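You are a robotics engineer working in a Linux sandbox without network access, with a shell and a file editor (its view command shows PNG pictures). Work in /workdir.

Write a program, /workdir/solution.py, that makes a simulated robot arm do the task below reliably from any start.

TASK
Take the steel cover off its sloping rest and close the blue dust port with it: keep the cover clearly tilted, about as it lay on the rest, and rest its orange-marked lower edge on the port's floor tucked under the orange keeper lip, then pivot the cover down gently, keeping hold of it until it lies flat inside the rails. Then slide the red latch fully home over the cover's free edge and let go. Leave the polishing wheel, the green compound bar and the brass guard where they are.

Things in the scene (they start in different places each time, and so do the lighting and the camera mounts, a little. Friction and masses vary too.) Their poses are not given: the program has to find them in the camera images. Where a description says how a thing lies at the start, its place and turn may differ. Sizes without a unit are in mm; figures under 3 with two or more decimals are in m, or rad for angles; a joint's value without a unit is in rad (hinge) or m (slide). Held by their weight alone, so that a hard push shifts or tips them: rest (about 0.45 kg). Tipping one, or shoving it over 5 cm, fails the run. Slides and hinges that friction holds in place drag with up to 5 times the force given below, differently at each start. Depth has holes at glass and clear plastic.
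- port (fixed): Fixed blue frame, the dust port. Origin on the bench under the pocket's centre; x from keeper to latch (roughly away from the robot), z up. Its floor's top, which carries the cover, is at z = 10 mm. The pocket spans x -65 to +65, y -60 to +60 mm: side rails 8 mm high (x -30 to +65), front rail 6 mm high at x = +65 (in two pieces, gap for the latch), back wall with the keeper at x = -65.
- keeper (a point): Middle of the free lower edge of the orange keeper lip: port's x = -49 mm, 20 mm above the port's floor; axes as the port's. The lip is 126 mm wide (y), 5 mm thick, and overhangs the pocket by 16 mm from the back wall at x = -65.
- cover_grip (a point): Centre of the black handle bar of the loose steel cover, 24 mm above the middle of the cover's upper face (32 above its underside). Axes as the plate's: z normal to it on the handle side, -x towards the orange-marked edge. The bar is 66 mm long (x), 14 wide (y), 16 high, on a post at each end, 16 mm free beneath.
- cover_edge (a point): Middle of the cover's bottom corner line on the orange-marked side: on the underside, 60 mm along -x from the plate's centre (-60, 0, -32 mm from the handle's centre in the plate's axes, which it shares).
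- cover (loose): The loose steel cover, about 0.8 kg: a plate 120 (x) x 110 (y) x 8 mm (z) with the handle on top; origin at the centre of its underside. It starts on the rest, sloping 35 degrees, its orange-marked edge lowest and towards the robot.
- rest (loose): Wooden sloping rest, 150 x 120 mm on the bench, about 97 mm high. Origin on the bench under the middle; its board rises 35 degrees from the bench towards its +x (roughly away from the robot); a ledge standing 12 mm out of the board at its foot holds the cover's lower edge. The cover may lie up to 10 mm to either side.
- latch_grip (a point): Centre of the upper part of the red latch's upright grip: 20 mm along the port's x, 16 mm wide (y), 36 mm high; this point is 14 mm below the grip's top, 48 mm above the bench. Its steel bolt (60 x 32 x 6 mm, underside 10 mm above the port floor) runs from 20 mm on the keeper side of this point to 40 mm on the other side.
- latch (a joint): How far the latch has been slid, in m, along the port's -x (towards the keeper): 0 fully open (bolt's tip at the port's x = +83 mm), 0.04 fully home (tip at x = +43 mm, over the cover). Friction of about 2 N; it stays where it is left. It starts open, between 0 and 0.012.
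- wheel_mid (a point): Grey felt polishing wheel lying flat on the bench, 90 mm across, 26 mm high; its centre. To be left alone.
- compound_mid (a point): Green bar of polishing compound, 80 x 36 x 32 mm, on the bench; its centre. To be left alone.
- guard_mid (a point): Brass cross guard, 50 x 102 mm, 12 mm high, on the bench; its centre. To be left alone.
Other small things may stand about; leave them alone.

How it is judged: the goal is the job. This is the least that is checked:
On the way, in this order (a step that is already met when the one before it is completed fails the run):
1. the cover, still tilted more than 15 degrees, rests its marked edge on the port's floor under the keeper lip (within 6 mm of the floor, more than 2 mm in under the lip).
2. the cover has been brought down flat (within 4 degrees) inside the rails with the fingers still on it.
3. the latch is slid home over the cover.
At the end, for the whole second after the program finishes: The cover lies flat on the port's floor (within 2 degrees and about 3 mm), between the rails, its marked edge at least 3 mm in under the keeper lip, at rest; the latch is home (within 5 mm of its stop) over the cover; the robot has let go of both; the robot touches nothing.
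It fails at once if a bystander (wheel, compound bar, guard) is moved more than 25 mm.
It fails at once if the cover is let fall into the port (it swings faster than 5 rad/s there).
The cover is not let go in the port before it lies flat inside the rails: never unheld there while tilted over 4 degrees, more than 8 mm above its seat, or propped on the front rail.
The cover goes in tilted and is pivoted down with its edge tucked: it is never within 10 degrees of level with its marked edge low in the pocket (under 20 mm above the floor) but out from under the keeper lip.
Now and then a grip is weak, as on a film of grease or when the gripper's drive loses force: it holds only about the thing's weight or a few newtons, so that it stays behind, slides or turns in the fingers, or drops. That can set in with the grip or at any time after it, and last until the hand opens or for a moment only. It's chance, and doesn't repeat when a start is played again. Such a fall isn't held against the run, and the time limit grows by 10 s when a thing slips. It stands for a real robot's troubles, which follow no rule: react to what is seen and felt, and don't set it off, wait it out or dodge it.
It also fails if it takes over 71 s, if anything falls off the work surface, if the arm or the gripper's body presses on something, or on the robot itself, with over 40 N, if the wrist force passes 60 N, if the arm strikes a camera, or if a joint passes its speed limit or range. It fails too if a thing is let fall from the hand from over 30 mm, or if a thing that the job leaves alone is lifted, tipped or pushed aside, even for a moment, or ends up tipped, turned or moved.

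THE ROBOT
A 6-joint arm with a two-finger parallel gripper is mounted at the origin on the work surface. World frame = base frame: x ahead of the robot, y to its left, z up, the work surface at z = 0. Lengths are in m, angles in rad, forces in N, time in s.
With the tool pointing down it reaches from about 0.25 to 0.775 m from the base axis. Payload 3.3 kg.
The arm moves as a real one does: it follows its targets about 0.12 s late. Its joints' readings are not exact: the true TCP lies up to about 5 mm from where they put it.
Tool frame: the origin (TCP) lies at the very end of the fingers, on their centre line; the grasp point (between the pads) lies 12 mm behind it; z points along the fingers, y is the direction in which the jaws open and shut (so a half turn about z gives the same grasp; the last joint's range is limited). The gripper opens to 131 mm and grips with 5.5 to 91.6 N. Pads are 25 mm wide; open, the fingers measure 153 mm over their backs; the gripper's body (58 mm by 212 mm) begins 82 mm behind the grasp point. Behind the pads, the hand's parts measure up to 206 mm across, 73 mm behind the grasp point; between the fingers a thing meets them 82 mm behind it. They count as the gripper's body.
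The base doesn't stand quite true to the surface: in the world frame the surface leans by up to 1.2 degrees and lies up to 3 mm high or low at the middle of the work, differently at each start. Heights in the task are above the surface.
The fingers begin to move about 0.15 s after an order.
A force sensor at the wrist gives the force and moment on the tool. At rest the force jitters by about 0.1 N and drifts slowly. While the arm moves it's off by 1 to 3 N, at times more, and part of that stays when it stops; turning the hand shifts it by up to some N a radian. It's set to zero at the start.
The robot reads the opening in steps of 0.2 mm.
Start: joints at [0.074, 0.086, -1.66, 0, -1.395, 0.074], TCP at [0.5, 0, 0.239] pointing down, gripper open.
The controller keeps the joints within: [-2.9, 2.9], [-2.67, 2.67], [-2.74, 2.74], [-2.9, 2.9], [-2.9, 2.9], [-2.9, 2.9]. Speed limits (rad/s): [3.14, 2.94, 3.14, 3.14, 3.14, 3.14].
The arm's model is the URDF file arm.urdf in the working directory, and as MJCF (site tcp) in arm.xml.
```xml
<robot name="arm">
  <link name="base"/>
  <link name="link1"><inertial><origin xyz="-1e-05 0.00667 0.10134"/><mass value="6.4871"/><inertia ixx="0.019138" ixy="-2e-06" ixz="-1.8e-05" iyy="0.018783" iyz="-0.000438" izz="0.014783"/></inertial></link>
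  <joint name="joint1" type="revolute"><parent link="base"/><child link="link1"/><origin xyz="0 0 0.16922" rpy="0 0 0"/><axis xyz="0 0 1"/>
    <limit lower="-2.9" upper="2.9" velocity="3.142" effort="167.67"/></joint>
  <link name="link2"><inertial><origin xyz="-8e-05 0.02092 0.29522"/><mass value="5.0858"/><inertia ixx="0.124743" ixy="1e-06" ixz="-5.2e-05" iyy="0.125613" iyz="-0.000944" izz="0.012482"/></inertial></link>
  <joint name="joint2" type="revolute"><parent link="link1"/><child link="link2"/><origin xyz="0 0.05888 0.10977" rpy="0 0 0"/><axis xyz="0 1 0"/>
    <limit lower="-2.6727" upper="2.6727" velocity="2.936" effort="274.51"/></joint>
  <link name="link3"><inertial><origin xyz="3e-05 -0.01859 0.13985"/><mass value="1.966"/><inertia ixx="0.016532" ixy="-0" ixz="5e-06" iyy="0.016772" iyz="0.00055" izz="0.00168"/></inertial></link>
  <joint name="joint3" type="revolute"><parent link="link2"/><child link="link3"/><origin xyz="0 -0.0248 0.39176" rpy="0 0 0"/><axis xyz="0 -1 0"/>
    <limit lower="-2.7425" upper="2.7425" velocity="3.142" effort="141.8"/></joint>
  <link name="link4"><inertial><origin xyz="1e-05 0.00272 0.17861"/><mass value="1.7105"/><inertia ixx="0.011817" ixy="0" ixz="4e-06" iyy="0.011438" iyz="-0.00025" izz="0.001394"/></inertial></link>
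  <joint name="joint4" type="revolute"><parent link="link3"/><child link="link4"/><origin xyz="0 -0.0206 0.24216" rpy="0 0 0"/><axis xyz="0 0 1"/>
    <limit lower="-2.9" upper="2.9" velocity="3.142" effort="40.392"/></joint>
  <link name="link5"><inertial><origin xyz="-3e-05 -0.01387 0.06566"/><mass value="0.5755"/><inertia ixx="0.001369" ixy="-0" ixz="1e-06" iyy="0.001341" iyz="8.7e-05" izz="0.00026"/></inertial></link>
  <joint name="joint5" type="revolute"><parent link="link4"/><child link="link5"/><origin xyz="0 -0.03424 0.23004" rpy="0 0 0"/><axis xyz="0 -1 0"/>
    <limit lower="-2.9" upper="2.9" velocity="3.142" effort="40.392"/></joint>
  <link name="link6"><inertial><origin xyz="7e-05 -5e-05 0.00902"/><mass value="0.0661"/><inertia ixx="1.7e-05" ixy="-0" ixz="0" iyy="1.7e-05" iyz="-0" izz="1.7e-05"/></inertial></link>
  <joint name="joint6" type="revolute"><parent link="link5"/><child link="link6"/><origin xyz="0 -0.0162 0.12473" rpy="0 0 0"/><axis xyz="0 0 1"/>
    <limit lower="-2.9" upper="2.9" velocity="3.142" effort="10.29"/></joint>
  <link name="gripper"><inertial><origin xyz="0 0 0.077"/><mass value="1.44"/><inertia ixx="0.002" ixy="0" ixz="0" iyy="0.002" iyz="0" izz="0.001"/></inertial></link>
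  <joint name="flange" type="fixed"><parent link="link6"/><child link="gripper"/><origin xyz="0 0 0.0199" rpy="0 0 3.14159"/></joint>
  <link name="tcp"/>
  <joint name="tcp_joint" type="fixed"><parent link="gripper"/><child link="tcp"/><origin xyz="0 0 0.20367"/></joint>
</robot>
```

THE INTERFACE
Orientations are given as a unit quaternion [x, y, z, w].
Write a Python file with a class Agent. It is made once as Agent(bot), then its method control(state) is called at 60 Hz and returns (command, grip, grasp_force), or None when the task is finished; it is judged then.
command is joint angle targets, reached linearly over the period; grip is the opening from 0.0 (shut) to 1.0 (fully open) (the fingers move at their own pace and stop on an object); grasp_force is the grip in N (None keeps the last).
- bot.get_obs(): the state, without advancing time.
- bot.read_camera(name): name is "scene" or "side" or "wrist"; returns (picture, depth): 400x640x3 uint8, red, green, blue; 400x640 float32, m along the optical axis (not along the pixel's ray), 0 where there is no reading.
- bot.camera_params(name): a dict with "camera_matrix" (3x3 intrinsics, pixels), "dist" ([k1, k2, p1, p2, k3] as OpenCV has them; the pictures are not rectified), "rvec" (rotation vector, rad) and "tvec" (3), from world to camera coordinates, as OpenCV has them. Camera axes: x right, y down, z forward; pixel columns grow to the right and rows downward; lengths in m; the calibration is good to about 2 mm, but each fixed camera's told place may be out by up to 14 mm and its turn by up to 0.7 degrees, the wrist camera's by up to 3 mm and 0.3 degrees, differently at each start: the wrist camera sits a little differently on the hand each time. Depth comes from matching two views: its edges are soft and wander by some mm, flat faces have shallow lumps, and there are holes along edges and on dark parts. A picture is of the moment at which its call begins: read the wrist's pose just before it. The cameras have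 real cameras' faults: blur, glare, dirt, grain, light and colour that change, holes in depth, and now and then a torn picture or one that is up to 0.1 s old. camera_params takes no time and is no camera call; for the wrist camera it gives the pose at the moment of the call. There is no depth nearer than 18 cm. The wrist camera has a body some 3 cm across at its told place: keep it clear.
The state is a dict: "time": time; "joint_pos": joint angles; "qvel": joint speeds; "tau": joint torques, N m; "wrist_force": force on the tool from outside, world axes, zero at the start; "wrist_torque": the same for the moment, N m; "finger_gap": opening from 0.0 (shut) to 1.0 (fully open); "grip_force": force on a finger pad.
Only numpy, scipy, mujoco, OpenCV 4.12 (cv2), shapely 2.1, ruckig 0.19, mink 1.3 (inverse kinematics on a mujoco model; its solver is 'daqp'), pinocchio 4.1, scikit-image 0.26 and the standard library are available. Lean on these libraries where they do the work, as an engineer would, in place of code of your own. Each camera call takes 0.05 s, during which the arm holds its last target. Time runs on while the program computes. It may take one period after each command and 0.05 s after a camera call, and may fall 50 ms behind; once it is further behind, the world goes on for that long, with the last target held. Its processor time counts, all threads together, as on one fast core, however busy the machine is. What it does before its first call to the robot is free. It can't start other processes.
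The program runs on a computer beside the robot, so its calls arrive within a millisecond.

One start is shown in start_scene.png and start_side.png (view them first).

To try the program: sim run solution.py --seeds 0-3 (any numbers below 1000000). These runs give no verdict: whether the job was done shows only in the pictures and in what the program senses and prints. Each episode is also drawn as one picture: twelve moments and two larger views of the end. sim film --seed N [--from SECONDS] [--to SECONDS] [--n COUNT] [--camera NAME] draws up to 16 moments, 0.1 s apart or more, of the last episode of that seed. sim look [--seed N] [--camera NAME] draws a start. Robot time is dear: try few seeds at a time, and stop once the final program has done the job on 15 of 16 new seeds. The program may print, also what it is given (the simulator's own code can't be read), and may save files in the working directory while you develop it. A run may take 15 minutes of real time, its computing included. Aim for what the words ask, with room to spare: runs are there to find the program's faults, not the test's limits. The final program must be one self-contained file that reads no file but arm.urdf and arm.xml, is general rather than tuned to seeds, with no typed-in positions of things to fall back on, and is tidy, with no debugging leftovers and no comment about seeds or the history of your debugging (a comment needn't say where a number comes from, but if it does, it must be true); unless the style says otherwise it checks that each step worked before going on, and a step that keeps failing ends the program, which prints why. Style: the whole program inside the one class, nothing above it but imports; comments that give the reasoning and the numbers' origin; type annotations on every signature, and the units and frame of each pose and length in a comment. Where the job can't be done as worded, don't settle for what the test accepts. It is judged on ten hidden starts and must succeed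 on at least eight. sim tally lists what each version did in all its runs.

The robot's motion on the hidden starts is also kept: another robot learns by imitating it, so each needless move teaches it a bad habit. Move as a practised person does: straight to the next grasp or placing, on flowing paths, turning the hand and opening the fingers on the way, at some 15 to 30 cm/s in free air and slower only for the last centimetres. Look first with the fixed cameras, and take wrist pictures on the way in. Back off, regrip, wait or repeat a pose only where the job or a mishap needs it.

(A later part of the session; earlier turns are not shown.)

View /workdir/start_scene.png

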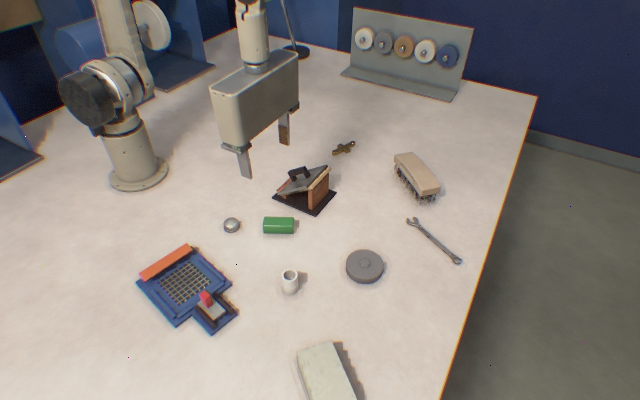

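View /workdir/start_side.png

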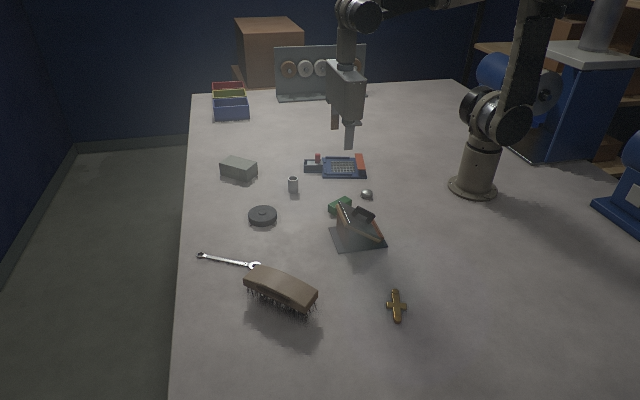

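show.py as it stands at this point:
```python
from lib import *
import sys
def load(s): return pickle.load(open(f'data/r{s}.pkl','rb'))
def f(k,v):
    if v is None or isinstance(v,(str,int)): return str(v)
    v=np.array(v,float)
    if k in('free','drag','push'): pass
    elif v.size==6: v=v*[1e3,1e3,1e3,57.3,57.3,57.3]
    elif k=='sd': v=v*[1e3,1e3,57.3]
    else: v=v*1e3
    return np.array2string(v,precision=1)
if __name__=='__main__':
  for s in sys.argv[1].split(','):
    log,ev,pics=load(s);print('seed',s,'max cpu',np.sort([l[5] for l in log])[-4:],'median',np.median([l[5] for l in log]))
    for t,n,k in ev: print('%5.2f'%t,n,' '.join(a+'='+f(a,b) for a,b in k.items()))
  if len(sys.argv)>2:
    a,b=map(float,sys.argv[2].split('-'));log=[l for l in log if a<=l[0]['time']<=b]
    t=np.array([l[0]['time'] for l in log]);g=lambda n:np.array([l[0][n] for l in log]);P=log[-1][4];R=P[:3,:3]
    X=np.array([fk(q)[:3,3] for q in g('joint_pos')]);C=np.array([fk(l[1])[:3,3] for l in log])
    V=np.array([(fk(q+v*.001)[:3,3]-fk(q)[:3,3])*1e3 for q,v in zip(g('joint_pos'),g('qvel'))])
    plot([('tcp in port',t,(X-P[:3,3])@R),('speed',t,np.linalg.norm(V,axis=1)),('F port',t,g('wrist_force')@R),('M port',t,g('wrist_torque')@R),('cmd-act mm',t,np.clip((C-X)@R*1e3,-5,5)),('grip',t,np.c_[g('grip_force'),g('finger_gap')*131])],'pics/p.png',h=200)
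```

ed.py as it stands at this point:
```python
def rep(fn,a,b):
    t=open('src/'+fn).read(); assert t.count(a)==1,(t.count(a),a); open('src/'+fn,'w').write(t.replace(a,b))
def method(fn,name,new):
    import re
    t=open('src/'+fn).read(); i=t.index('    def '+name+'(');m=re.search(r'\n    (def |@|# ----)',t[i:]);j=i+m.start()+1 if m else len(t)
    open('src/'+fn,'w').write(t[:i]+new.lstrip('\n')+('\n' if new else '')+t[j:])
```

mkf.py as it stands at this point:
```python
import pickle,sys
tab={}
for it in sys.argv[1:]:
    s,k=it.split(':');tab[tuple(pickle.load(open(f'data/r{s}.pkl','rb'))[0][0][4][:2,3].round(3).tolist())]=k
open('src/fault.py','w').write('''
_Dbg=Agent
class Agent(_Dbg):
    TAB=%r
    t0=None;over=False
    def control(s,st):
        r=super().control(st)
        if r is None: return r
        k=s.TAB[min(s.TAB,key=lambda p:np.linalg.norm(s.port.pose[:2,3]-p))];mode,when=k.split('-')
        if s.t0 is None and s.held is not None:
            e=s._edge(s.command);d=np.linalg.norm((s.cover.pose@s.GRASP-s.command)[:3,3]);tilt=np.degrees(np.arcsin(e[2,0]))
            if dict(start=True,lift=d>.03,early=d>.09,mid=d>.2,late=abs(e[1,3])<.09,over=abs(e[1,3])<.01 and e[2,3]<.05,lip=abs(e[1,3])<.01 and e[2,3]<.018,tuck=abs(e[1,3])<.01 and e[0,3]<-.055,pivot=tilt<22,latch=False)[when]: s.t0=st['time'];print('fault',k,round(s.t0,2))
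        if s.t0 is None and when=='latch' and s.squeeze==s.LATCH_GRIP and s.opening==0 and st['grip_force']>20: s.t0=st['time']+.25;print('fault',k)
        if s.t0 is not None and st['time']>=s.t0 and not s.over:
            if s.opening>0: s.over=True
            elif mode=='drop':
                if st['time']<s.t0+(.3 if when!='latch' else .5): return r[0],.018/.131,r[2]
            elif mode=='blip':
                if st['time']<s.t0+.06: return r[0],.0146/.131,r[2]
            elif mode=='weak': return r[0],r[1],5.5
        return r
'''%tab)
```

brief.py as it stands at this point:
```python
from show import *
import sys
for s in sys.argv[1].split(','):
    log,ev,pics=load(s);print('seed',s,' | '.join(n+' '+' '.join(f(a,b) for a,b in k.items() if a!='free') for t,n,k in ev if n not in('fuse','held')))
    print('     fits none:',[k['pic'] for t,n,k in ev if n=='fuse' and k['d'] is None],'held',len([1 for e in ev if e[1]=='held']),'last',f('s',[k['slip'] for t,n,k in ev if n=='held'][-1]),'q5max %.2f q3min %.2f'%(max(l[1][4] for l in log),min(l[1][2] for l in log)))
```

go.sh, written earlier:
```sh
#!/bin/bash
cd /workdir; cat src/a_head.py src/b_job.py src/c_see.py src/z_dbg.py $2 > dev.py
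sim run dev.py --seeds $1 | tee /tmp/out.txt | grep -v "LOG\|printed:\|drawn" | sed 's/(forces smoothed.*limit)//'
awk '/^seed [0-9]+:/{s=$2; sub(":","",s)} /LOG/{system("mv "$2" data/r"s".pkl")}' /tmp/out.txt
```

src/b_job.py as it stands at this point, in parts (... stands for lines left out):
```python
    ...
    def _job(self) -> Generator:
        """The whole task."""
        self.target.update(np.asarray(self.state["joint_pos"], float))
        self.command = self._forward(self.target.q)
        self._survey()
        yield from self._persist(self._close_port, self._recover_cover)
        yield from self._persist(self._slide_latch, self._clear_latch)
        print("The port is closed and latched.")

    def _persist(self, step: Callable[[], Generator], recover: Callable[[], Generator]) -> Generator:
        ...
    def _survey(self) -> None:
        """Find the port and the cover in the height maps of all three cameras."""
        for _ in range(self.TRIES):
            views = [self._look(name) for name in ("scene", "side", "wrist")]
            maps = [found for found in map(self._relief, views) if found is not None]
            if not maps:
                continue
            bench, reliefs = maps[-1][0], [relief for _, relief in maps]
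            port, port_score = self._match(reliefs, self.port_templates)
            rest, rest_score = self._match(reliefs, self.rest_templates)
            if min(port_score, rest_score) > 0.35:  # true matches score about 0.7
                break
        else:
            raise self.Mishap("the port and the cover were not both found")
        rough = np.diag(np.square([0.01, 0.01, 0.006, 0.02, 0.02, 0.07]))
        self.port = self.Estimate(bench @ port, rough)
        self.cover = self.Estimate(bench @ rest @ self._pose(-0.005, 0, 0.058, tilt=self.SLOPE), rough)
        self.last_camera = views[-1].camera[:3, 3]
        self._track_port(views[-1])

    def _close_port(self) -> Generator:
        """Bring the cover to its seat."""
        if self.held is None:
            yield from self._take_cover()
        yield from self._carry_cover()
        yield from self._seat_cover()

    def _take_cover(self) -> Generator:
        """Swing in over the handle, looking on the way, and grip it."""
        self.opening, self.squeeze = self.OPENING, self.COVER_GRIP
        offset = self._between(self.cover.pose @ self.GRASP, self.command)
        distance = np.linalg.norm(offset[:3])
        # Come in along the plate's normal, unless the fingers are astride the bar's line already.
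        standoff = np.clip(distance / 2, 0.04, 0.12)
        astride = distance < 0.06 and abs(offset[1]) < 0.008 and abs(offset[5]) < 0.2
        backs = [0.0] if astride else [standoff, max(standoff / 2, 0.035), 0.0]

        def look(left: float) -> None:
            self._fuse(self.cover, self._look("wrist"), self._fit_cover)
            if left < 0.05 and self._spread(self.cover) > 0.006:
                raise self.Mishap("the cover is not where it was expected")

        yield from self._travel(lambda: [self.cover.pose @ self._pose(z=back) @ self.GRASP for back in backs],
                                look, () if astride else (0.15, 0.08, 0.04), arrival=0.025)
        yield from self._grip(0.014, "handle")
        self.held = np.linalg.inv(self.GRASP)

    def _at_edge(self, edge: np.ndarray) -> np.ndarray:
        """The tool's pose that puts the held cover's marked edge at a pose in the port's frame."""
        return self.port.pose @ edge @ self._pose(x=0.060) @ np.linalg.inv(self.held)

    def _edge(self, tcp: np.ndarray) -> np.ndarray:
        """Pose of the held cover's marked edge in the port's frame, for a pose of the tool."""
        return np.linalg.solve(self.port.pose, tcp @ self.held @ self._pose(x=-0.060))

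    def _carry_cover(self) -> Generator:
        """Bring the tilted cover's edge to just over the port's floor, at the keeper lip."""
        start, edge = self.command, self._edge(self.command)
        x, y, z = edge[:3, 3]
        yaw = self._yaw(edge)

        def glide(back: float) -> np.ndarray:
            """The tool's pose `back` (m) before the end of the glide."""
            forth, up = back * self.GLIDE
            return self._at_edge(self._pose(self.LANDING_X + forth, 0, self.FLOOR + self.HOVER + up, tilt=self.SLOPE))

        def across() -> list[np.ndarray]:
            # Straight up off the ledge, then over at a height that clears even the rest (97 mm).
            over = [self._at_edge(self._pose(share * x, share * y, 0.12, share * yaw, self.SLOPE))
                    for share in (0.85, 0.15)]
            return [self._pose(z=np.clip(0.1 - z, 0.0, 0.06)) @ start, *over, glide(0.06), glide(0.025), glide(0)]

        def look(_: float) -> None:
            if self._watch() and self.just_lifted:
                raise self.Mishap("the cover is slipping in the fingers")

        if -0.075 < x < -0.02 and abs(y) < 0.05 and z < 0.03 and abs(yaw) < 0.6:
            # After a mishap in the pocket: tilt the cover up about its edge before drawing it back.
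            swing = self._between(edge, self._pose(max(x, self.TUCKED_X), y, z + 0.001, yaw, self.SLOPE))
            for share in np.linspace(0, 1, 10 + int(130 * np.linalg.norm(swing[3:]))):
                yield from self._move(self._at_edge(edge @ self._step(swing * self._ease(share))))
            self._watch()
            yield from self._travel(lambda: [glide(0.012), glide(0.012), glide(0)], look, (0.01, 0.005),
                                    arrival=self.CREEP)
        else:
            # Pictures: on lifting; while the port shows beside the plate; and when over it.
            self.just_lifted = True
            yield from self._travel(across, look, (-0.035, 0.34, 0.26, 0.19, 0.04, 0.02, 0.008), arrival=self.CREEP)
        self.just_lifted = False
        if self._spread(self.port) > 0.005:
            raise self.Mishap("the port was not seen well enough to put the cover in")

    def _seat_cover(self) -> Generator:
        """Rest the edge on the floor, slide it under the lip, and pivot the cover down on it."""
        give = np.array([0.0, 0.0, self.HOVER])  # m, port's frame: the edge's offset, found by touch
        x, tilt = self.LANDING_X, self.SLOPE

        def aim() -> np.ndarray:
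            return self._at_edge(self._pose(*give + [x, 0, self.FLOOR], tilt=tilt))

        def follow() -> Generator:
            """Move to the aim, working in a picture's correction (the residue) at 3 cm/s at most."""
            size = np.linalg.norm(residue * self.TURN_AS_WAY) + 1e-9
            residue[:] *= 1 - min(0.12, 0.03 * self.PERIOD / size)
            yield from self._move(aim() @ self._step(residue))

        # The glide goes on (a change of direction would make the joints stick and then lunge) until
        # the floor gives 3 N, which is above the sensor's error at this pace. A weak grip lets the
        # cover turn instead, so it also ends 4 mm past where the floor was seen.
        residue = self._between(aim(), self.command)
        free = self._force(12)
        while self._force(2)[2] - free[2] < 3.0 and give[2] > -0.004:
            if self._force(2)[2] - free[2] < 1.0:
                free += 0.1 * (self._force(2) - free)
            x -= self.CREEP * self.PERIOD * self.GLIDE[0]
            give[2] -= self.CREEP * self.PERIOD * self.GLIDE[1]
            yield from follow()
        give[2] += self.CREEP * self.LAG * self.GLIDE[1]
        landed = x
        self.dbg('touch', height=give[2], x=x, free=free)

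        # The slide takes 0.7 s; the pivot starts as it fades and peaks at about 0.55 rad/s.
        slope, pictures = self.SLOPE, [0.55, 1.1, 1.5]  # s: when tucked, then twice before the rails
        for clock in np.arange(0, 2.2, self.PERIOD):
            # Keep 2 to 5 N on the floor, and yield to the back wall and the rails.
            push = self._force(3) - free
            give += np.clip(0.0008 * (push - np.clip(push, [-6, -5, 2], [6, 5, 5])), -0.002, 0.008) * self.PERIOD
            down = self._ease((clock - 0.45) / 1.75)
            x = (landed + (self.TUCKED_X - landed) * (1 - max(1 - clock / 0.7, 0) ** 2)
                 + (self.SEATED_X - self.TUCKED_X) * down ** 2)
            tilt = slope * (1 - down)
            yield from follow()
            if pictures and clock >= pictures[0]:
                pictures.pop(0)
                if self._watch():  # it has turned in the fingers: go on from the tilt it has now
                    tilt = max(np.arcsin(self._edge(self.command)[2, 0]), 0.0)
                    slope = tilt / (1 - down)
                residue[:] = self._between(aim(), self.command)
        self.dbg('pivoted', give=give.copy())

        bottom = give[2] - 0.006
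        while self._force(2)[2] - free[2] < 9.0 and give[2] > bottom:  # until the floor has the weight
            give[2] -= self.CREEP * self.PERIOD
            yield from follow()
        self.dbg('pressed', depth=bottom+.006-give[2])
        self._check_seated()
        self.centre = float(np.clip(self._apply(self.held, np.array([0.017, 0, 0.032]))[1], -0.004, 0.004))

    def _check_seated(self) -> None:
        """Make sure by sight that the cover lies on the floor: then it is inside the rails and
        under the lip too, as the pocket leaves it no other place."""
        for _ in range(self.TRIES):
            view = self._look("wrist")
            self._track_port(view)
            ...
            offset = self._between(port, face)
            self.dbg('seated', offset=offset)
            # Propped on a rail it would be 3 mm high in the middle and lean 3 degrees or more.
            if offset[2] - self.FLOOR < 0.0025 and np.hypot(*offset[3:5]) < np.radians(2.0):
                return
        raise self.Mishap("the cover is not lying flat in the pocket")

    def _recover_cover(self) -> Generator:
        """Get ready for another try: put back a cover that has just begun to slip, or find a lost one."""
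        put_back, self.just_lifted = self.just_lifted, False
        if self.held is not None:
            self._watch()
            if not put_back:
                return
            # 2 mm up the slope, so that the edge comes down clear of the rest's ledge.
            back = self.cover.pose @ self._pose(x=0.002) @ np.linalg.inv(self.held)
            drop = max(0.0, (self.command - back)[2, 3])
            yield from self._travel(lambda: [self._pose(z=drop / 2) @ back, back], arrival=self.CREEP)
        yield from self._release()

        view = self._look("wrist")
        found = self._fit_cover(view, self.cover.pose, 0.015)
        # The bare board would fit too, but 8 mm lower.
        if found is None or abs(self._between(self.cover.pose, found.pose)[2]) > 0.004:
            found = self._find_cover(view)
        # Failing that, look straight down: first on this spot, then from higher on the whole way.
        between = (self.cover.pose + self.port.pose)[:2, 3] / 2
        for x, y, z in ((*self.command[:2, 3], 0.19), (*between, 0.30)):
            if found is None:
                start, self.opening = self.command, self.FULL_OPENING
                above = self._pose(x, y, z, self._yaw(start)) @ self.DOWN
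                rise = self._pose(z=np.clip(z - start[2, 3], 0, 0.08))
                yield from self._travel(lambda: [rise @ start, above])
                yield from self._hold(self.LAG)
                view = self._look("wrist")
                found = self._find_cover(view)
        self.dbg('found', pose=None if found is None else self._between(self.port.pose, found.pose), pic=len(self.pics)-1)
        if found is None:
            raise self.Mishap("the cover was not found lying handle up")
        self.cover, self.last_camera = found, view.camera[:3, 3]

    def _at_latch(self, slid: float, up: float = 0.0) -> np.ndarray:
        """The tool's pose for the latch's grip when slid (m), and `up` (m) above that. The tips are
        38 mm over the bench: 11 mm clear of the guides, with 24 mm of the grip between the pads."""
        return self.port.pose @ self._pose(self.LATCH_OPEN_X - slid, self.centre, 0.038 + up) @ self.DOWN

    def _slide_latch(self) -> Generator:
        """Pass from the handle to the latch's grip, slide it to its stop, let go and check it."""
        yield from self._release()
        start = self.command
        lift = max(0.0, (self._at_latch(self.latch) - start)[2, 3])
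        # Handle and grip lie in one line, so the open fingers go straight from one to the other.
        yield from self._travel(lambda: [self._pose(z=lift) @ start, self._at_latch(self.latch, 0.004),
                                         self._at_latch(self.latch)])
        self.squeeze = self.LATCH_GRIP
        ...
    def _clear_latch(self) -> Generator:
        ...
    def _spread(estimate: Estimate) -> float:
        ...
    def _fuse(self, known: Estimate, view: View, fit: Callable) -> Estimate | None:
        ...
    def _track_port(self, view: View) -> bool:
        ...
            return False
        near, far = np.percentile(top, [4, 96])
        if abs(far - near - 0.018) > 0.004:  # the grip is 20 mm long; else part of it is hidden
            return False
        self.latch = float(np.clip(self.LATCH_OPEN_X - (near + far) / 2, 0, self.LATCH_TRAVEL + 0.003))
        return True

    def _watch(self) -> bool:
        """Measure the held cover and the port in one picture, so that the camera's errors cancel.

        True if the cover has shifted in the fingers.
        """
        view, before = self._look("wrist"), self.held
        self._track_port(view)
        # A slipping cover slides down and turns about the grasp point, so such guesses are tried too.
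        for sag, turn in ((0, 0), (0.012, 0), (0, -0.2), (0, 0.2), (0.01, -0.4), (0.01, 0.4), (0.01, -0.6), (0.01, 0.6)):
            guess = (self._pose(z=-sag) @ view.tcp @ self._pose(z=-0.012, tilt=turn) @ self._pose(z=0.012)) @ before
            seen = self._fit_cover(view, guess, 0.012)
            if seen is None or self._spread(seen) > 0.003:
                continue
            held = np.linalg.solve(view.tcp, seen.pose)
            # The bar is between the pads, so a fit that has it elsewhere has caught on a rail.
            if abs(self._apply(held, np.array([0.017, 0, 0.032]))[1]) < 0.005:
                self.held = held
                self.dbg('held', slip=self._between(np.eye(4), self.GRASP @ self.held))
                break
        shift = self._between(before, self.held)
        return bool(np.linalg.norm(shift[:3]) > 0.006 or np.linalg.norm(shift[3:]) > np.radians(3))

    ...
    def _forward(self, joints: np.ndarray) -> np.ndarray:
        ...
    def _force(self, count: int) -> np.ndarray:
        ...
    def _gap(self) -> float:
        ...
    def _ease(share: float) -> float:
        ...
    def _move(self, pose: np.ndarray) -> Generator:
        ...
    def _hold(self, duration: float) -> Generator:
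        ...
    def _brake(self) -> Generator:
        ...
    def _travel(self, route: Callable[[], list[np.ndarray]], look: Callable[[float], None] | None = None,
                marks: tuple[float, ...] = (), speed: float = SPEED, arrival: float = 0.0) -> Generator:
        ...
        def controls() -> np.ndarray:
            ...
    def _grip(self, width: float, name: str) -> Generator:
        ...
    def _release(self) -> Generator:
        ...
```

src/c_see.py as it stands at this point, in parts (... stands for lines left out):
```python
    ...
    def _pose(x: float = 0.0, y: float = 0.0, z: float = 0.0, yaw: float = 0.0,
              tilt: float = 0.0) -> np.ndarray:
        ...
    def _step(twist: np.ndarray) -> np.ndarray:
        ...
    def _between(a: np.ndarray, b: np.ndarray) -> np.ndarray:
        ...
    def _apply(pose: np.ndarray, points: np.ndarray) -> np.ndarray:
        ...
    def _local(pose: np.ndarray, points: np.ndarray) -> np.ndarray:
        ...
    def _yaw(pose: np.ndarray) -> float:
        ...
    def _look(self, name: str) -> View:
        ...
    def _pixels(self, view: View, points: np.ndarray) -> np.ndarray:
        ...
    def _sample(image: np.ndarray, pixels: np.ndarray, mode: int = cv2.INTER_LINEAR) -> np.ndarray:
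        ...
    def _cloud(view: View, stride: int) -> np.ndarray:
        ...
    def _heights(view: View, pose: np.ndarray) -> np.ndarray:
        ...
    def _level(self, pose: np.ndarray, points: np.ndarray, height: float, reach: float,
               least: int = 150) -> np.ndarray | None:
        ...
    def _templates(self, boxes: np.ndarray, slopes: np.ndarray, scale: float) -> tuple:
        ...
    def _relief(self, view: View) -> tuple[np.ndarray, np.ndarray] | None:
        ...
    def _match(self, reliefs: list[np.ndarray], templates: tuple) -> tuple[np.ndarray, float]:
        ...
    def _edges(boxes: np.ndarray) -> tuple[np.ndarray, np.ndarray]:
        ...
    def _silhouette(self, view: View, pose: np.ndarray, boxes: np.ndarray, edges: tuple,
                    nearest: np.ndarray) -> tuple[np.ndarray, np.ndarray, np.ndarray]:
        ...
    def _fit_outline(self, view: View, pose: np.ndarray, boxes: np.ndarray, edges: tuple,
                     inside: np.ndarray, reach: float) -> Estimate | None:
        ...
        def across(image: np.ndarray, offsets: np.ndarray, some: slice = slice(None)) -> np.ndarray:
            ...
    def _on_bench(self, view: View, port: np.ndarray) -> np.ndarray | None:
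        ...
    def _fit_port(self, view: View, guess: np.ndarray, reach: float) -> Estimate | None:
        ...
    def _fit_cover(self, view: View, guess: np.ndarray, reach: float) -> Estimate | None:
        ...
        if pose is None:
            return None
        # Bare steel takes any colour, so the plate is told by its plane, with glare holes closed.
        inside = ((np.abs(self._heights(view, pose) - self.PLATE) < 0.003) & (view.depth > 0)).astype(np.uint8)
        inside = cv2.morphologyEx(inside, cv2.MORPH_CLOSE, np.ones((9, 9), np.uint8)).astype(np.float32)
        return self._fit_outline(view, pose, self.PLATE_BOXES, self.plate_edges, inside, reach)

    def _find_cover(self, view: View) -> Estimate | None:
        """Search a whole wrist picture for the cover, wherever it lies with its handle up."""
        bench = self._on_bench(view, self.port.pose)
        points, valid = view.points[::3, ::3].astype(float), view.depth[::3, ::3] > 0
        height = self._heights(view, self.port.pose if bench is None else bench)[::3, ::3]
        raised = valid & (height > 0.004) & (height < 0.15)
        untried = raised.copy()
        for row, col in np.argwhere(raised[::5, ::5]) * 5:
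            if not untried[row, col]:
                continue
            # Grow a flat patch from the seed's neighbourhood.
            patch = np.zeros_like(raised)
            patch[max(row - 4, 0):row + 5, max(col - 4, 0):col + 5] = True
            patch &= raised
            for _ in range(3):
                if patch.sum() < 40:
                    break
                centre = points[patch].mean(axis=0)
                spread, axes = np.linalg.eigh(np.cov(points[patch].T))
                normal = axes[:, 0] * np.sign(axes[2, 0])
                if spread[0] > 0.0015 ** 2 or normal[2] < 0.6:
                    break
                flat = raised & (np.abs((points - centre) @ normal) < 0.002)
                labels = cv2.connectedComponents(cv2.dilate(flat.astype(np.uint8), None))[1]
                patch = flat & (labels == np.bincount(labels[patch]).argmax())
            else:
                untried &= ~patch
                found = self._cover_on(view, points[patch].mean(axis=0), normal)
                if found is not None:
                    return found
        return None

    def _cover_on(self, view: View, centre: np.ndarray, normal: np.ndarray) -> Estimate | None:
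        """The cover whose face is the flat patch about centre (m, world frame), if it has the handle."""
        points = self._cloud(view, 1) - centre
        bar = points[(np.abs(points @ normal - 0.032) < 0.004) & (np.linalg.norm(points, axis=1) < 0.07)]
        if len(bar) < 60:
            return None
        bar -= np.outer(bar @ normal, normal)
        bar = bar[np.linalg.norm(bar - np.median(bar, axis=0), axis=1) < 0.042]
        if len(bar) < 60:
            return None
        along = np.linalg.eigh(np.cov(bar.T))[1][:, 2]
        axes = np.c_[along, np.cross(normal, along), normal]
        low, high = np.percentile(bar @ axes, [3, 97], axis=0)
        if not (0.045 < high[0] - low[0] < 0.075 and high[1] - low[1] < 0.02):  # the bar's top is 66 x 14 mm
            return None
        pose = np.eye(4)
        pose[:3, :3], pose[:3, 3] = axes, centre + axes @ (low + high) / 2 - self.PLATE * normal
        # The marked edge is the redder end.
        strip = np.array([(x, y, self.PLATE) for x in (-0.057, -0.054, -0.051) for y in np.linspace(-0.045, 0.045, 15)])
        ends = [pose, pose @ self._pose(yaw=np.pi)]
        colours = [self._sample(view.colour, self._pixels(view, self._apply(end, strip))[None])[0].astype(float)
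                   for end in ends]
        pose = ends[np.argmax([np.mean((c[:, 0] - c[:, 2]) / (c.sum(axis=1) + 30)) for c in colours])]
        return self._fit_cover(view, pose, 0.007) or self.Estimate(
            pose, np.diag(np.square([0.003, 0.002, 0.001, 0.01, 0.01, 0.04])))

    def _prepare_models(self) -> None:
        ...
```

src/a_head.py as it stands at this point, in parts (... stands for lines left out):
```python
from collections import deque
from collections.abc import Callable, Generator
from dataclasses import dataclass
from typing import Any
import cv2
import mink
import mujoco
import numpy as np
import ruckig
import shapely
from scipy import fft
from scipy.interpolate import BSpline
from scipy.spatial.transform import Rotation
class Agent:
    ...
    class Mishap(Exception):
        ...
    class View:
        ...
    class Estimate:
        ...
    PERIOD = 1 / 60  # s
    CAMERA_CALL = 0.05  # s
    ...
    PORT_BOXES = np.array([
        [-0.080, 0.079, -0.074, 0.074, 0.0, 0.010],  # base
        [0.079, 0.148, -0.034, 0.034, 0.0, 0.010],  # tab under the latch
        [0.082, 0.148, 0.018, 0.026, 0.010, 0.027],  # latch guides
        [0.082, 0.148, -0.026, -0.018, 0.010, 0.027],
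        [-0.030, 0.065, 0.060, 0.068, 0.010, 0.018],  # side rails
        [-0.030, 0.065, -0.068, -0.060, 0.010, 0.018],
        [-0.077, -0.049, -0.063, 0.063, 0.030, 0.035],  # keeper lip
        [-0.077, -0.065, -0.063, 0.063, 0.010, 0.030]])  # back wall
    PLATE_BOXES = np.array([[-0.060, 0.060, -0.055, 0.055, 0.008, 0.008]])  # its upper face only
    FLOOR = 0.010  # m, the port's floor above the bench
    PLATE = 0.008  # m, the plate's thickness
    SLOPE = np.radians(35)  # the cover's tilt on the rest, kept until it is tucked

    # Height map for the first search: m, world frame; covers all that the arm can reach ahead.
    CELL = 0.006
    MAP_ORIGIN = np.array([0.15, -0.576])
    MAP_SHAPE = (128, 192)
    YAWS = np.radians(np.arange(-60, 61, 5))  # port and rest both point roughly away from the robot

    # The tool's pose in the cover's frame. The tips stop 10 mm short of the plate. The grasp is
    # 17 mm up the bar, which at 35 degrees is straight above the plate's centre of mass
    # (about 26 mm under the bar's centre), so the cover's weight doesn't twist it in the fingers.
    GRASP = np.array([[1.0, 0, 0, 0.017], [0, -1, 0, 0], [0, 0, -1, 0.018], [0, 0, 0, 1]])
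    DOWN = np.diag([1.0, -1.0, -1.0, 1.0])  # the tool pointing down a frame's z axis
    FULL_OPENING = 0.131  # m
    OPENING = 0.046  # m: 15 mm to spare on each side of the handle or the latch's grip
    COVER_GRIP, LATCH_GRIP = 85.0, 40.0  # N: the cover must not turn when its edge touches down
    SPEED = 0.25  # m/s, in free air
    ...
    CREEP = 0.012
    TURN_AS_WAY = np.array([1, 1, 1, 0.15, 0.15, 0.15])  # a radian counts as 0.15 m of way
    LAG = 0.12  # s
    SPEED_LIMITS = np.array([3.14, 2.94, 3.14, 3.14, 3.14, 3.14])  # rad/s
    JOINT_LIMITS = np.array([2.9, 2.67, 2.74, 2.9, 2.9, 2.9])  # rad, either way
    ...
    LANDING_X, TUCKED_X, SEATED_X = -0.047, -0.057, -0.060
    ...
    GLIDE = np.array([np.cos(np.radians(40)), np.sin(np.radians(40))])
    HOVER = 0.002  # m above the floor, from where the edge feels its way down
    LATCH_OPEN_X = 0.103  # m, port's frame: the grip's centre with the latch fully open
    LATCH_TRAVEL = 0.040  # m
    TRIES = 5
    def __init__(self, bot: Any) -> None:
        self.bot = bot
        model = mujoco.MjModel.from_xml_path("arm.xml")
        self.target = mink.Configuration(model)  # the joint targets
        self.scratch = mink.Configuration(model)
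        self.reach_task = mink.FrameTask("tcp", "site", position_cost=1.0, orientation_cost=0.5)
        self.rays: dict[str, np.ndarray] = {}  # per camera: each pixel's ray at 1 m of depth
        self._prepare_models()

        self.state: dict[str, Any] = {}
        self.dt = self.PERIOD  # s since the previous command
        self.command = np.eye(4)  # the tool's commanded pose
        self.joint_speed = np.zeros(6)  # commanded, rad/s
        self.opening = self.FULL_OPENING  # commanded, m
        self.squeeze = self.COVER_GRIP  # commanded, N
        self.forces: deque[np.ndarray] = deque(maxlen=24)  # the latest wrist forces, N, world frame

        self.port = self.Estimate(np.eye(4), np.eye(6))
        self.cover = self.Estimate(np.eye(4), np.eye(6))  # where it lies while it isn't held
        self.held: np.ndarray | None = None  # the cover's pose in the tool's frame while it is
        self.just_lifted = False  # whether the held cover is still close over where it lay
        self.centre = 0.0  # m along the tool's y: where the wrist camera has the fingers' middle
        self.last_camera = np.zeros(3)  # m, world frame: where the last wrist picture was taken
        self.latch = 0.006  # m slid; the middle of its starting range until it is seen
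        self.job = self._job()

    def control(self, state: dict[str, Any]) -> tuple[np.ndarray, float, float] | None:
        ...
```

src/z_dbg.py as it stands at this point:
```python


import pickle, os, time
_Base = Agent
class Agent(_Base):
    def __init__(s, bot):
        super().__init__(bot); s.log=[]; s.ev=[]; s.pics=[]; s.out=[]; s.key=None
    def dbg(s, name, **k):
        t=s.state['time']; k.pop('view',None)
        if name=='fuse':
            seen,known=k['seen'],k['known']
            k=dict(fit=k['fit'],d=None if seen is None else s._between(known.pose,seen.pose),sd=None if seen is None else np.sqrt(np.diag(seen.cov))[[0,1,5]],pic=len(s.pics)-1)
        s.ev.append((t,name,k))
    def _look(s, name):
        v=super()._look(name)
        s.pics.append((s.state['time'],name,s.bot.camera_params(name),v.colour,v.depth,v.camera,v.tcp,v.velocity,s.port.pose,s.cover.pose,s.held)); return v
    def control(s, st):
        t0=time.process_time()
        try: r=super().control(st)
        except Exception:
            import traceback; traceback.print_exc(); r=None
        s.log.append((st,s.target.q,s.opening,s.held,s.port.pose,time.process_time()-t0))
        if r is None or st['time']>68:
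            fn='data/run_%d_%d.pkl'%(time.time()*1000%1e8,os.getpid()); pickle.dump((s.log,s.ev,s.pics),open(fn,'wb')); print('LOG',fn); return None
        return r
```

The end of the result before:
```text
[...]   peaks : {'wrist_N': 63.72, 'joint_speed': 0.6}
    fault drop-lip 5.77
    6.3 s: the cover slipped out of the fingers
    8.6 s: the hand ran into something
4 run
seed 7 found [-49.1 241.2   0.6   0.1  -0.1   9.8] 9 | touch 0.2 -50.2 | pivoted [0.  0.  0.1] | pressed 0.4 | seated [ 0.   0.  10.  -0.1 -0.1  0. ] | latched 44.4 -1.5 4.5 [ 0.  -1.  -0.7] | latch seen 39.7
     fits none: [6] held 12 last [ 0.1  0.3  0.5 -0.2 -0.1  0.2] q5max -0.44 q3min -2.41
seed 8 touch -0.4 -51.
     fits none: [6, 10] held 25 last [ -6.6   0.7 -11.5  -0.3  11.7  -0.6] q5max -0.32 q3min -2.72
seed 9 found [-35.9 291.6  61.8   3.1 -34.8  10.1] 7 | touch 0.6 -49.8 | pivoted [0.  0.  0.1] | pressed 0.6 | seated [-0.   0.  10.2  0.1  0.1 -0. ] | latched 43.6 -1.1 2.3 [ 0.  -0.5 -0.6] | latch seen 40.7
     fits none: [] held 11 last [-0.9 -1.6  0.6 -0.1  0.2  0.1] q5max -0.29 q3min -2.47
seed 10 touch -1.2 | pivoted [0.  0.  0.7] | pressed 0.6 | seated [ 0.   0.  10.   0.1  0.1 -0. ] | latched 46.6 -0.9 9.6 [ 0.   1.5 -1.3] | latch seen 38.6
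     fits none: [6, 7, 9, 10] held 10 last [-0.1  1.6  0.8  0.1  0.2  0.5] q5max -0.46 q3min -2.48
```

```bash
cd /workdir; sim film --seed 10 --from 5.7 --to 8.6 --n 12 --camera wrist; cp $(ls -t pics/*.png | head -1) pics/q.png; python show.py 8 7-13 | sed -n '20,50p' | grep -v fuse
```

View /workdir/pics/q.png

View /workdir/pics/p.png

```text
picture: /workdir/pics/part_0_10.png
 7.22 touch height=-0.4 x=-51. free=[ 0.4 -0.3 -8.9]
 7.78 held slip=[ 0.8  0.9  0.5 -0.1  0.  -0.5]
 8.38 held slip=[ 0.8  0.9  0.5 -0.   0.  -0.4]
 9.34 held slip=[  6.8   0.5 -14.3  -0.2   8.   -0.2]
10.89 held slip=[ -6.2   0.6 -11.7  -0.3  11.2  -0.5]
11.38 held slip=[ -6.4   0.7 -11.5  -0.2  11.7  -0.6]
11.46 held slip=[ -6.3   0.7 -11.6  -0.2  11.6  -0.7]
12.18 held slip=[ -6.6   0.8 -11.6  -0.3  11.6  -0.5]
12.41 held slip=[ -6.5   0.8 -11.5  -0.2  11.6  -0.6]
12.69 held slip=[ -6.5   0.8 -11.6  -0.2  11.7  -0.5]
12.78 held slip=[ -6.5   0.7 -11.5  -0.3  11.6  -0.6]
13.46 held slip=[ -6.6   0.8 -11.5  -0.2  11.7  -0.5]
13.69 held slip=[ -6.6   0.7 -11.5  -0.2  11.7  -0.5]
13.96 held slip=[ -6.6   0.8 -11.5  -0.2  11.7  -0.5]
14.06 held slip=[ -6.5   0.7 -11.5  -0.3  11.8  -0.5]
```

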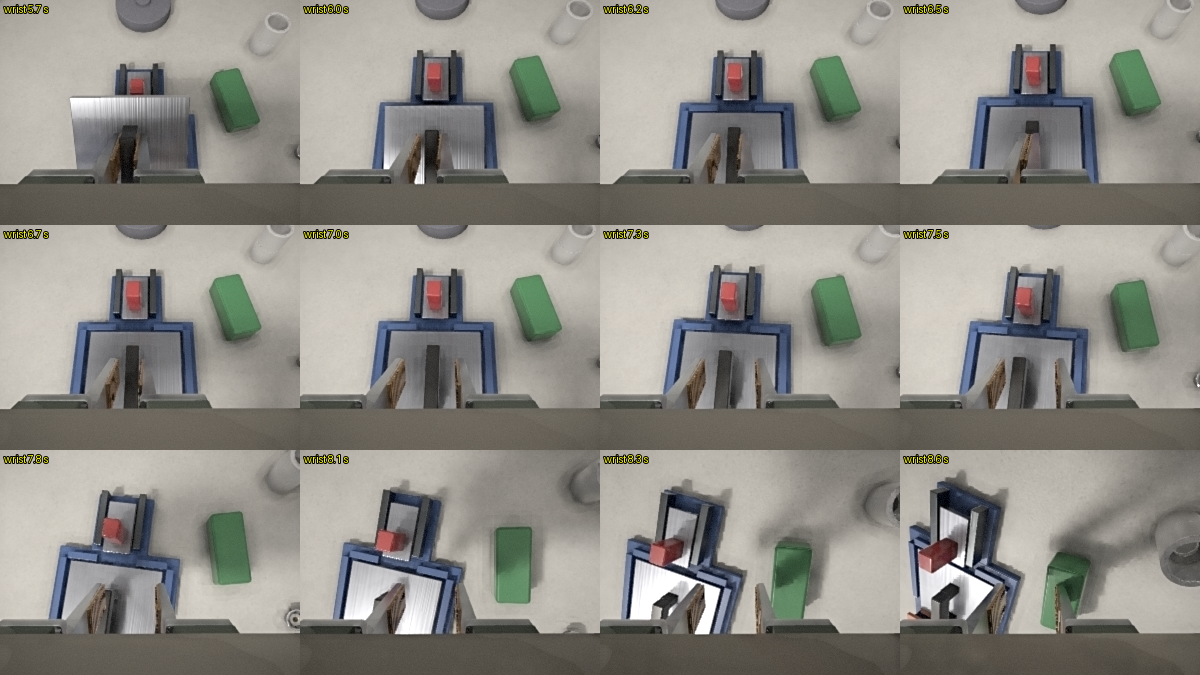

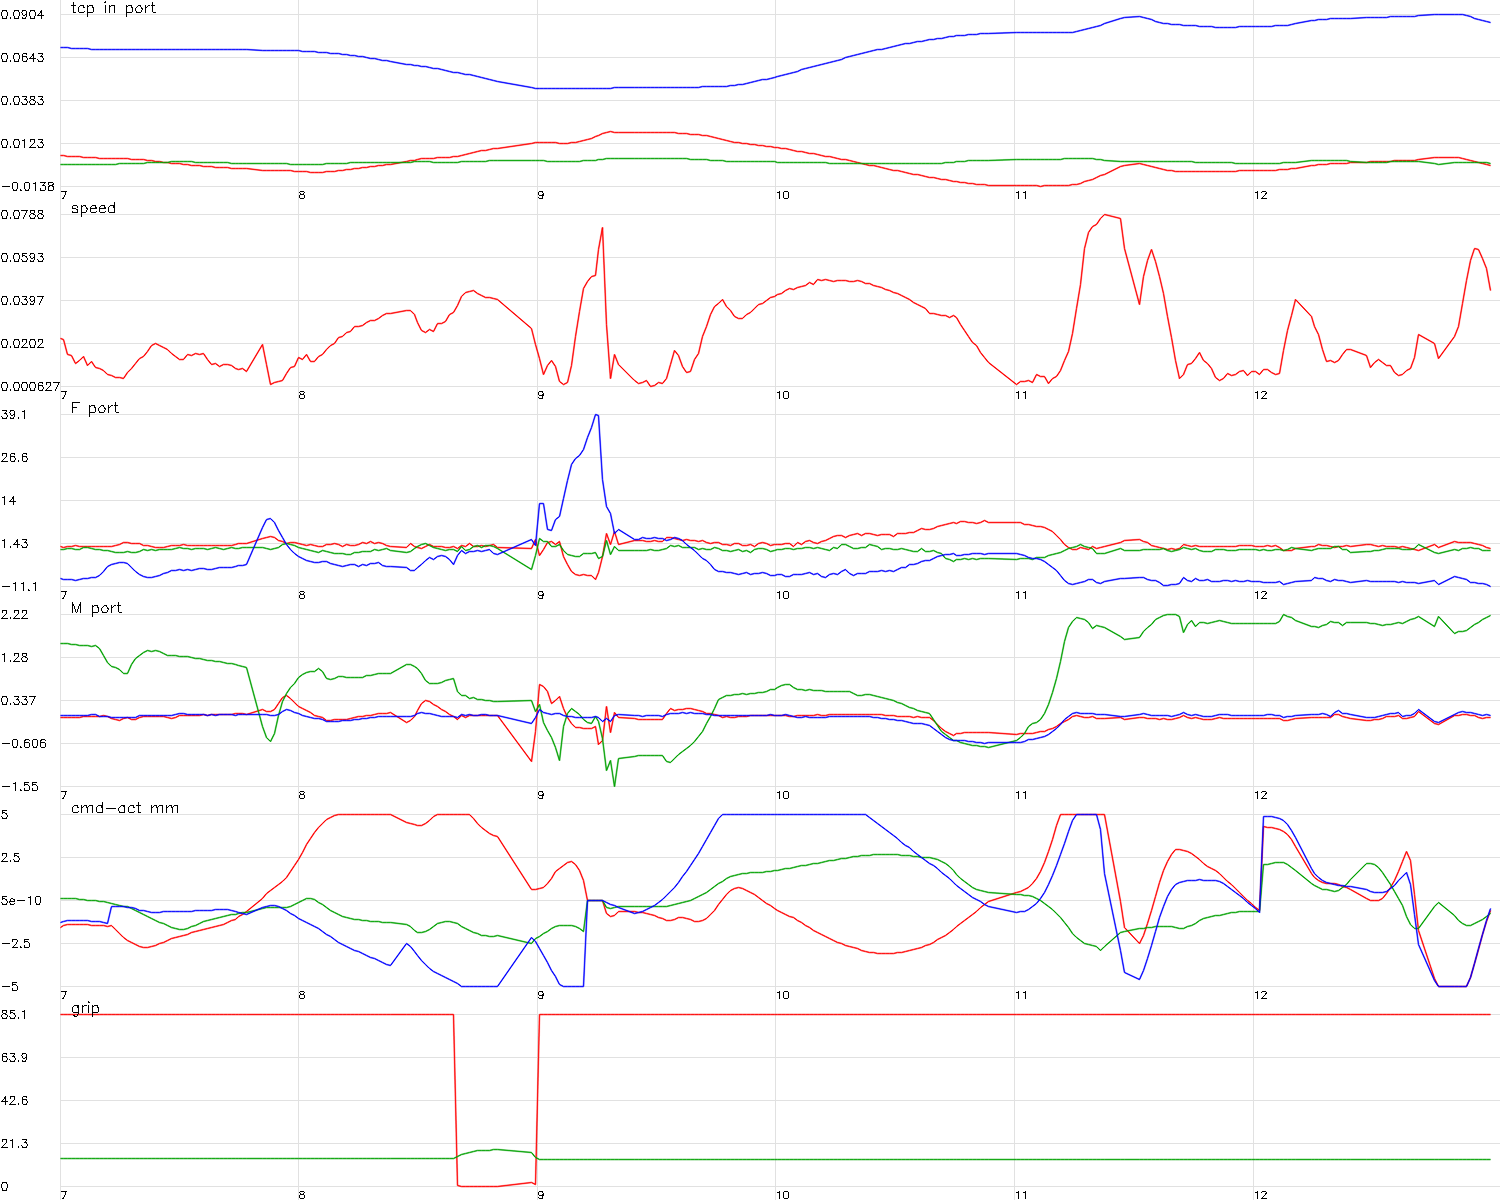

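```bash
cd /workdir; cat > e6.py <<'E'
from ed import *
method('b_job.py','_check_seated','')
rep('b_job.py','''        self._check_seated()
        self.centre = float(np.clip(self._apply(self.held, np.array([0.017, 0, 0.032]))[1], -0.004, 0.004))
''','''        self.seated = self._confirm_seated()
        if not self.seated:
            raise self.Mishap("the cover is not lying flat in the pocket")

    def _confirm_seated(self) -> bool:
        """Whether the cover is seen in its seat, allowing for a bad picture or two."""
        for _ in range(3):
            view = self._look("wrist")
            self._track_port(view)
            if self._is_seated(view):
                return True
        return False
''')
rep('c_see.py','''    def _find_cover(''','''    def _is_seated(self, view: View) -> bool:
        """Whether the cover lies on the port's floor. It is then inside the rails and under the lip
        too, as the pocket leaves it no other place."""
        port = self._on_bench(view, self.port.pose)
        if port is None:
            return False
        points = self._cloud(view, 3)
        x, y, _ = np.abs(self._local(port, points)).T
        seat = port @ self._pose(z=self.FLOOR)
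        face = self._level(seat, points[(x < 0.045) & (y < 0.047) & (y > 0.012)], self.PLATE, 0.02, 60)
        if face is None:
            return False
        offset = self._between(seat, face)
        self.dbg('seated', offset=offset)
        # Propped on a rail it would be 3 mm high in the middle and lean 3 degrees or more.
        return bool(abs(offset[2]) < 0.002 and np.hypot(*offset[3:5]) < np.radians(1.8))

    def _find_cover(''')
rep('c_see.py','''        return self._fit_cover(view, pose, 0.007) or self.Estimate(
''','''        # The plate must be there all round the bar, wherever there is depth and the bar doesn't hide it.
        face = np.array([(x, y, self.PLATE) for x in np.linspace(-0.04, 0.045, 9) for y in (-0.045, -0.03, 0.03, 0.045)])
        pixels = self._pixels(view, self._apply(pose, face))[None]
        seen = self._sample(view.depth, pixels, cv2.INTER_NEAREST) > 0
        flat = np.abs(self._sample(self._heights(view, pose), pixels, cv2.INTER_NEAREST) - self.PLATE) < 0.003
        if np.sum(seen & flat) < max(14, 0.8 * seen.sum()):
            return None
        return self._fit_cover(view, pose, 0.007) or self.Estimate(
''')
rep('c_see.py','normal[2] < 0.6:','normal[2] < 0.72:')
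method('b_job.py','_close_port','''
    def _close_port(self) -> Generator:
        """Bring the cover to its seat."""
        if self.seated:
            return
        if self.held is None:
            yield from self._take_cover()
        yield from self._carry_cover()
        yield from self._seat_cover()
''')
rep('b_job.py','''        self.held = np.linalg.inv(self.GRASP)
''','''        self.held, self.tucked = np.linalg.inv(self.GRASP), False
''')
rep('a_head.py','''        self.centre = 0.0''','''        self.tucked = False  # whether, in this grip, its edge has been slid under the lip
        self.seated = False  # whether it has then come down flat, still in the fingers
        self.centre = 0.0''')
rep('b_job.py','''                pictures.pop(0)
                if self._watch():  # it has turned in the fingers: go on from the tilt it has now
''','''                pictures.pop(0)
                view = self._look("wrist")
                self.seated = self.tucked and self._is_seated(view)
                if self.seated:  # it has slid down in the fingers ahead of the hand
                    yield from self._brake()
                    return
                self.tucked = True
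                if self._watch(view):  # it has turned in the fingers: go on from the tilt it has now
''')
rep('b_job.py','def _watch(self) -> bool:','def _watch(self, view: View) -> bool:')
rep('b_job.py','''        view, before = self._look("wrist"), self.held
''','''        before = self.held
''')
rep('b_job.py','if self._watch() and','if self._watch(self._look("wrist")) and')
rep('b_job.py','''            self._watch()
            yield from self._travel(lambda: [glide''','''            self._watch(self._look("wrist"))
            yield from self._travel(lambda: [glide''')
rep('b_job.py','''            if abs(self._apply(held, np.array([0.017, 0, 0.032]))[1]) < 0.005:
                self.held = held
''','''            centre = self._apply(held, np.array([0.017, 0, 0.032]))[1]
            if abs(centre) < 0.005:
                self.held, self.centre = held, float(centre)
''')
method('b_job.py','_recover_cover','''
    def _recover_cover(self) -> Generator:
        """Get ready for another try, according to where the cover has got to."""
        put_back, self.just_lifted = self.just_lifted, False
        in_seat = not put_back and self._confirm_seated()
        if self.held is not None and in_seat and self.tucked:
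            self.seated = True
            return
        if self.held is not None and not in_seat:
            self._watch(self._look("wrist"))
            if not put_back:
                return
            # It has only begun to slip: lay it back, 2 mm up the slope to miss the rest's ledge.
            back = self.cover.pose @ self._pose(x=0.002) @ np.linalg.inv(self.held)
            drop = max(0.0, (self.command - back)[2, 3])
            yield from self._travel(lambda: [self._pose(z=drop / 2) @ back, back], arrival=self.CREEP)
        yield from self._release()
        yield from self._relocate_cover()

    def _relocate_cover(self) -> Generator:
        """Find the cover after it has left the fingers: where it lay, in its seat, or else anywhere."""
        view = self._look("wrist")
        found = self._fit_cover(view, self.cover.pose, 0.015)
        if found is not None and abs(self._between(self.cover.pose, found.pose)[2]) > 0.004:
            found = None  # that is the rest's bare board, 8 mm lower
        if self._is_seated(view):  # the pocket fixes its place well enough for the fingers
            found = self.Estimate(self.port.pose @ self._pose(z=self.FLOOR), self.FAIR)
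        # Look straight down: first on this spot, then from higher up on the whole of the way.
        between = (self.cover.pose + self.port.pose)[:2, 3] / 2
        for x, y, z in ((*self.command[:2, 3], 0.19), (*between, 0.30)):
            if found is None:
                start, self.opening = self.command, self.FULL_OPENING
                above = self._pose(x, y, z, self._yaw(start)) @ self.DOWN
                rise = self._pose(z=np.clip(z - start[2, 3], 0, 0.08))
                yield from self._travel(lambda: [rise @ start, above])
                yield from self._hold(self.LAG)
                view = self._look("wrist")
                found = self._find_cover(view)
        self.dbg('found', pose=None if found is None else self._between(self.port.pose, found.pose), pic=len(self.pics)-1)
        if found is None:
            raise self.Mishap("the cover was not found lying handle up")
        self.cover, self.last_camera = found, view.camera[:3, 3]
''')
rep('c_see.py','''self.Estimate(
            pose, np.diag(np.square([0.003, 0.002, 0.001, 0.01, 0.01, 0.04])))''','self.Estimate(pose, self.FAIR)')
rep('b_job.py','''        rough = np.diag(np.square([0.01, 0.01, 0.006, 0.02, 0.02, 0.07]))
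''','')
t=open('src/b_job.py').read().replace(', rough)',', self.ROUGH)')
t=t.replace('self.FLOOR + self.HOVER + up, tilt=self.SLOPE))','self.FLOOR + self.HOVER + up,\n                                            tilt=self._slope()))').replace('share * yaw, self.SLOPE)','share * yaw, self._slope())').replace('z + 0.001, yaw, self.SLOPE)','z + 0.001, yaw, self._slope())').replace('x, tilt = self.LANDING_X, self.SLOPE','x, tilt = self.LANDING_X, self._slope()').replace('slope, pictures = self.SLOPE,','slope, pictures = tilt,')
t=t.replace('''    def _carry_cover(''','''    def _slope(self) -> float:
        """The tilt (rad) at which the held cover goes in: the rest's, unless it has turned so far in
        the fingers that the hand would have to lean more than the arm can near its base."""
        turned = -np.arcsin((self.GRASP @ self.held)[2, 0])
        return float(np.clip(self.SLOPE + np.radians(2) - turned, np.radians(22), self.SLOPE))

    def _carry_cover(''')
open('src/b_job.py','w').write(t)
rep('a_head.py','''    # The tool's pose in the cover's frame.''','''    # Covariances of a pose from the height map, and of one from a close but indirect look.
    ROUGH = np.diag(np.square([0.01, 0.01, 0.006, 0.02, 0.02, 0.07]))
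    FAIR = np.diag(np.square([0.003, 0.003, 0.001, 0.01, 0.01, 0.04]))

    # The tool's pose in the cover's frame.''')
rep('z_dbg.py','''        if r is None or st['time']>68:''','''        if r is not None and np.linalg.norm(st['wrist_force'])>42 and not s.key:
            s.key=1;fn='data/run_%d_%d.pkl'%(time.time()*1000%1e8,os.getpid()); pickle.dump((s.log,s.ev,s.pics),open(fn,'wb')); print('LOG',fn)
        if r is None or st['time']>68:''')
E
python e6.py; python mkf.py 7:drop-over 8:drop-pivot 9:drop-latch 10:drop-lip; ./go.sh 7-10 src/fault.py; python brief.py 7,8,9,10
```

```text
seed 7: ran (20.78 s, 0.13 s of it while the program computed)
  peaks : {'wrist_N': 17.52, 'joint_speed': 0.93}
    fault drop-over 5.41
    5.9 s: the cover slipped out of the fingers
    The port is closed and latched.
seed 8: ran (14.54 s, 0.16 s of it while the program computed)
  peaks : {'wrist_N': 21.75, 'joint_speed': 0.36}
    fault drop-pivot 8.41
    The port is closed and latched.
seed 9: ran (17.22 s, 0.07 s of it while the program computed)
  peaks : {'wrist_N': 13.17, 'joint_speed': 0.35}
    fault drop-latch
    12.1 s: the latch stopped 25 mm short
    The port is closed and latched.
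seed 10: ran (20.76 s, 0.12 s of it while the program computed)
  peaks : {'wrist_N': 21.22, 'joint_speed': 0.51}
    3.2 s: the grip on the cover has gone weak
    fault drop-lip 7.75
    8.3 s: the cover slipped out of the fingers
    The port is closed and latched.
4 run
seed 7 seated [ 1.2 -0.   4.7 -0.2 -8.4  0. ] | seated [ 1.2 -0.   4.7 -0.1 -8.3  0. ] | seated [ 1.2 -0.   4.7 -0.2 -8.5  0. ] | seated [ 1.1 -0.   4.7 -0.1 -8.2  0. ] | found [28.4 -5.  18.6 -0.  -8.5 -1.5] 16 | touch -0.5 -51.1 | seated [  2.    0.   17.8   0.  -14.4   0. ] | pivoted [0.  0.  0.6] | pressed 0.8 | seated [ 0.  -0.  -0.  -0.1 -0.1 -0. ] | latched 44.4 -1.6 4.3 [ 0.  -1.1 -0.6] | latch seen 39.3
     fits none: [6] held 12 last [ 0.2  0.3  1.3 -0.1 -0.1  0.3] q5max -0.44 q3min -2.47
seed 8 touch -0.2 -50.7 | seated [ 0.   0.   0.   0.1 -0.  -0. ] | latched 47.7 -1.9 10.6 [ 0.   2.5 -1.9] | latch seen 39.1
     fits none: [6, 10] held 9 last [-0.3  0.9  0.6 -0.2  1.4 -0.7] q5max -0.32 q3min -2.56
seed 9 touch 0.6 -49.8 | seated [  2.   -0.   17.9  -0.2 -14.8  -0. ] | pivoted [0. 0. 0.] | pressed 0.6 | seated [-0.   0.   0.1  0.   0.1  0. ] | latched 39.1 2.3 0.5 [ 0.  -0.9 -0. ] | latch seen 15.3 | latch seen 15.4 | latched 45.5 -2. 2.2 [ 0.  -0.6 -1.4] | latch seen 39.3
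     fits none: [] held 10 last [-1.2 -1.4  0.9 -0.   0.  -0.2] q5max -0.29 q3min -2.47
seed 10 found [ 188.3 -380.8   61.     2.   -35.1    6.5] 7 | seated [ 0.  -0.  -0.2 -0.  -0.3 -0. ] | seated [-0.   0.   0.   0.1  0.  -0. ] | found [-0.  0. 10.  0.  0. -0.] 16 | touch -0.4 -51. | seated [  2.   -0.   17.3  -0.3 -14.6  -0. ] | pivoted [0.  0.  0.5] | pressed 0.4 | seated [ 0.   0.  -0.1  0.  -0.1  0. ] | latched 46.8 -1.2 9.7 [ 0.   1.6 -1.2] | latch seen 38.8
     fits none: [6, 8, 9, 12] held 14 last [-5.6  1.7  2.1  0.2 -0.   0.4] q5max -0.47 q3min -2.48
```

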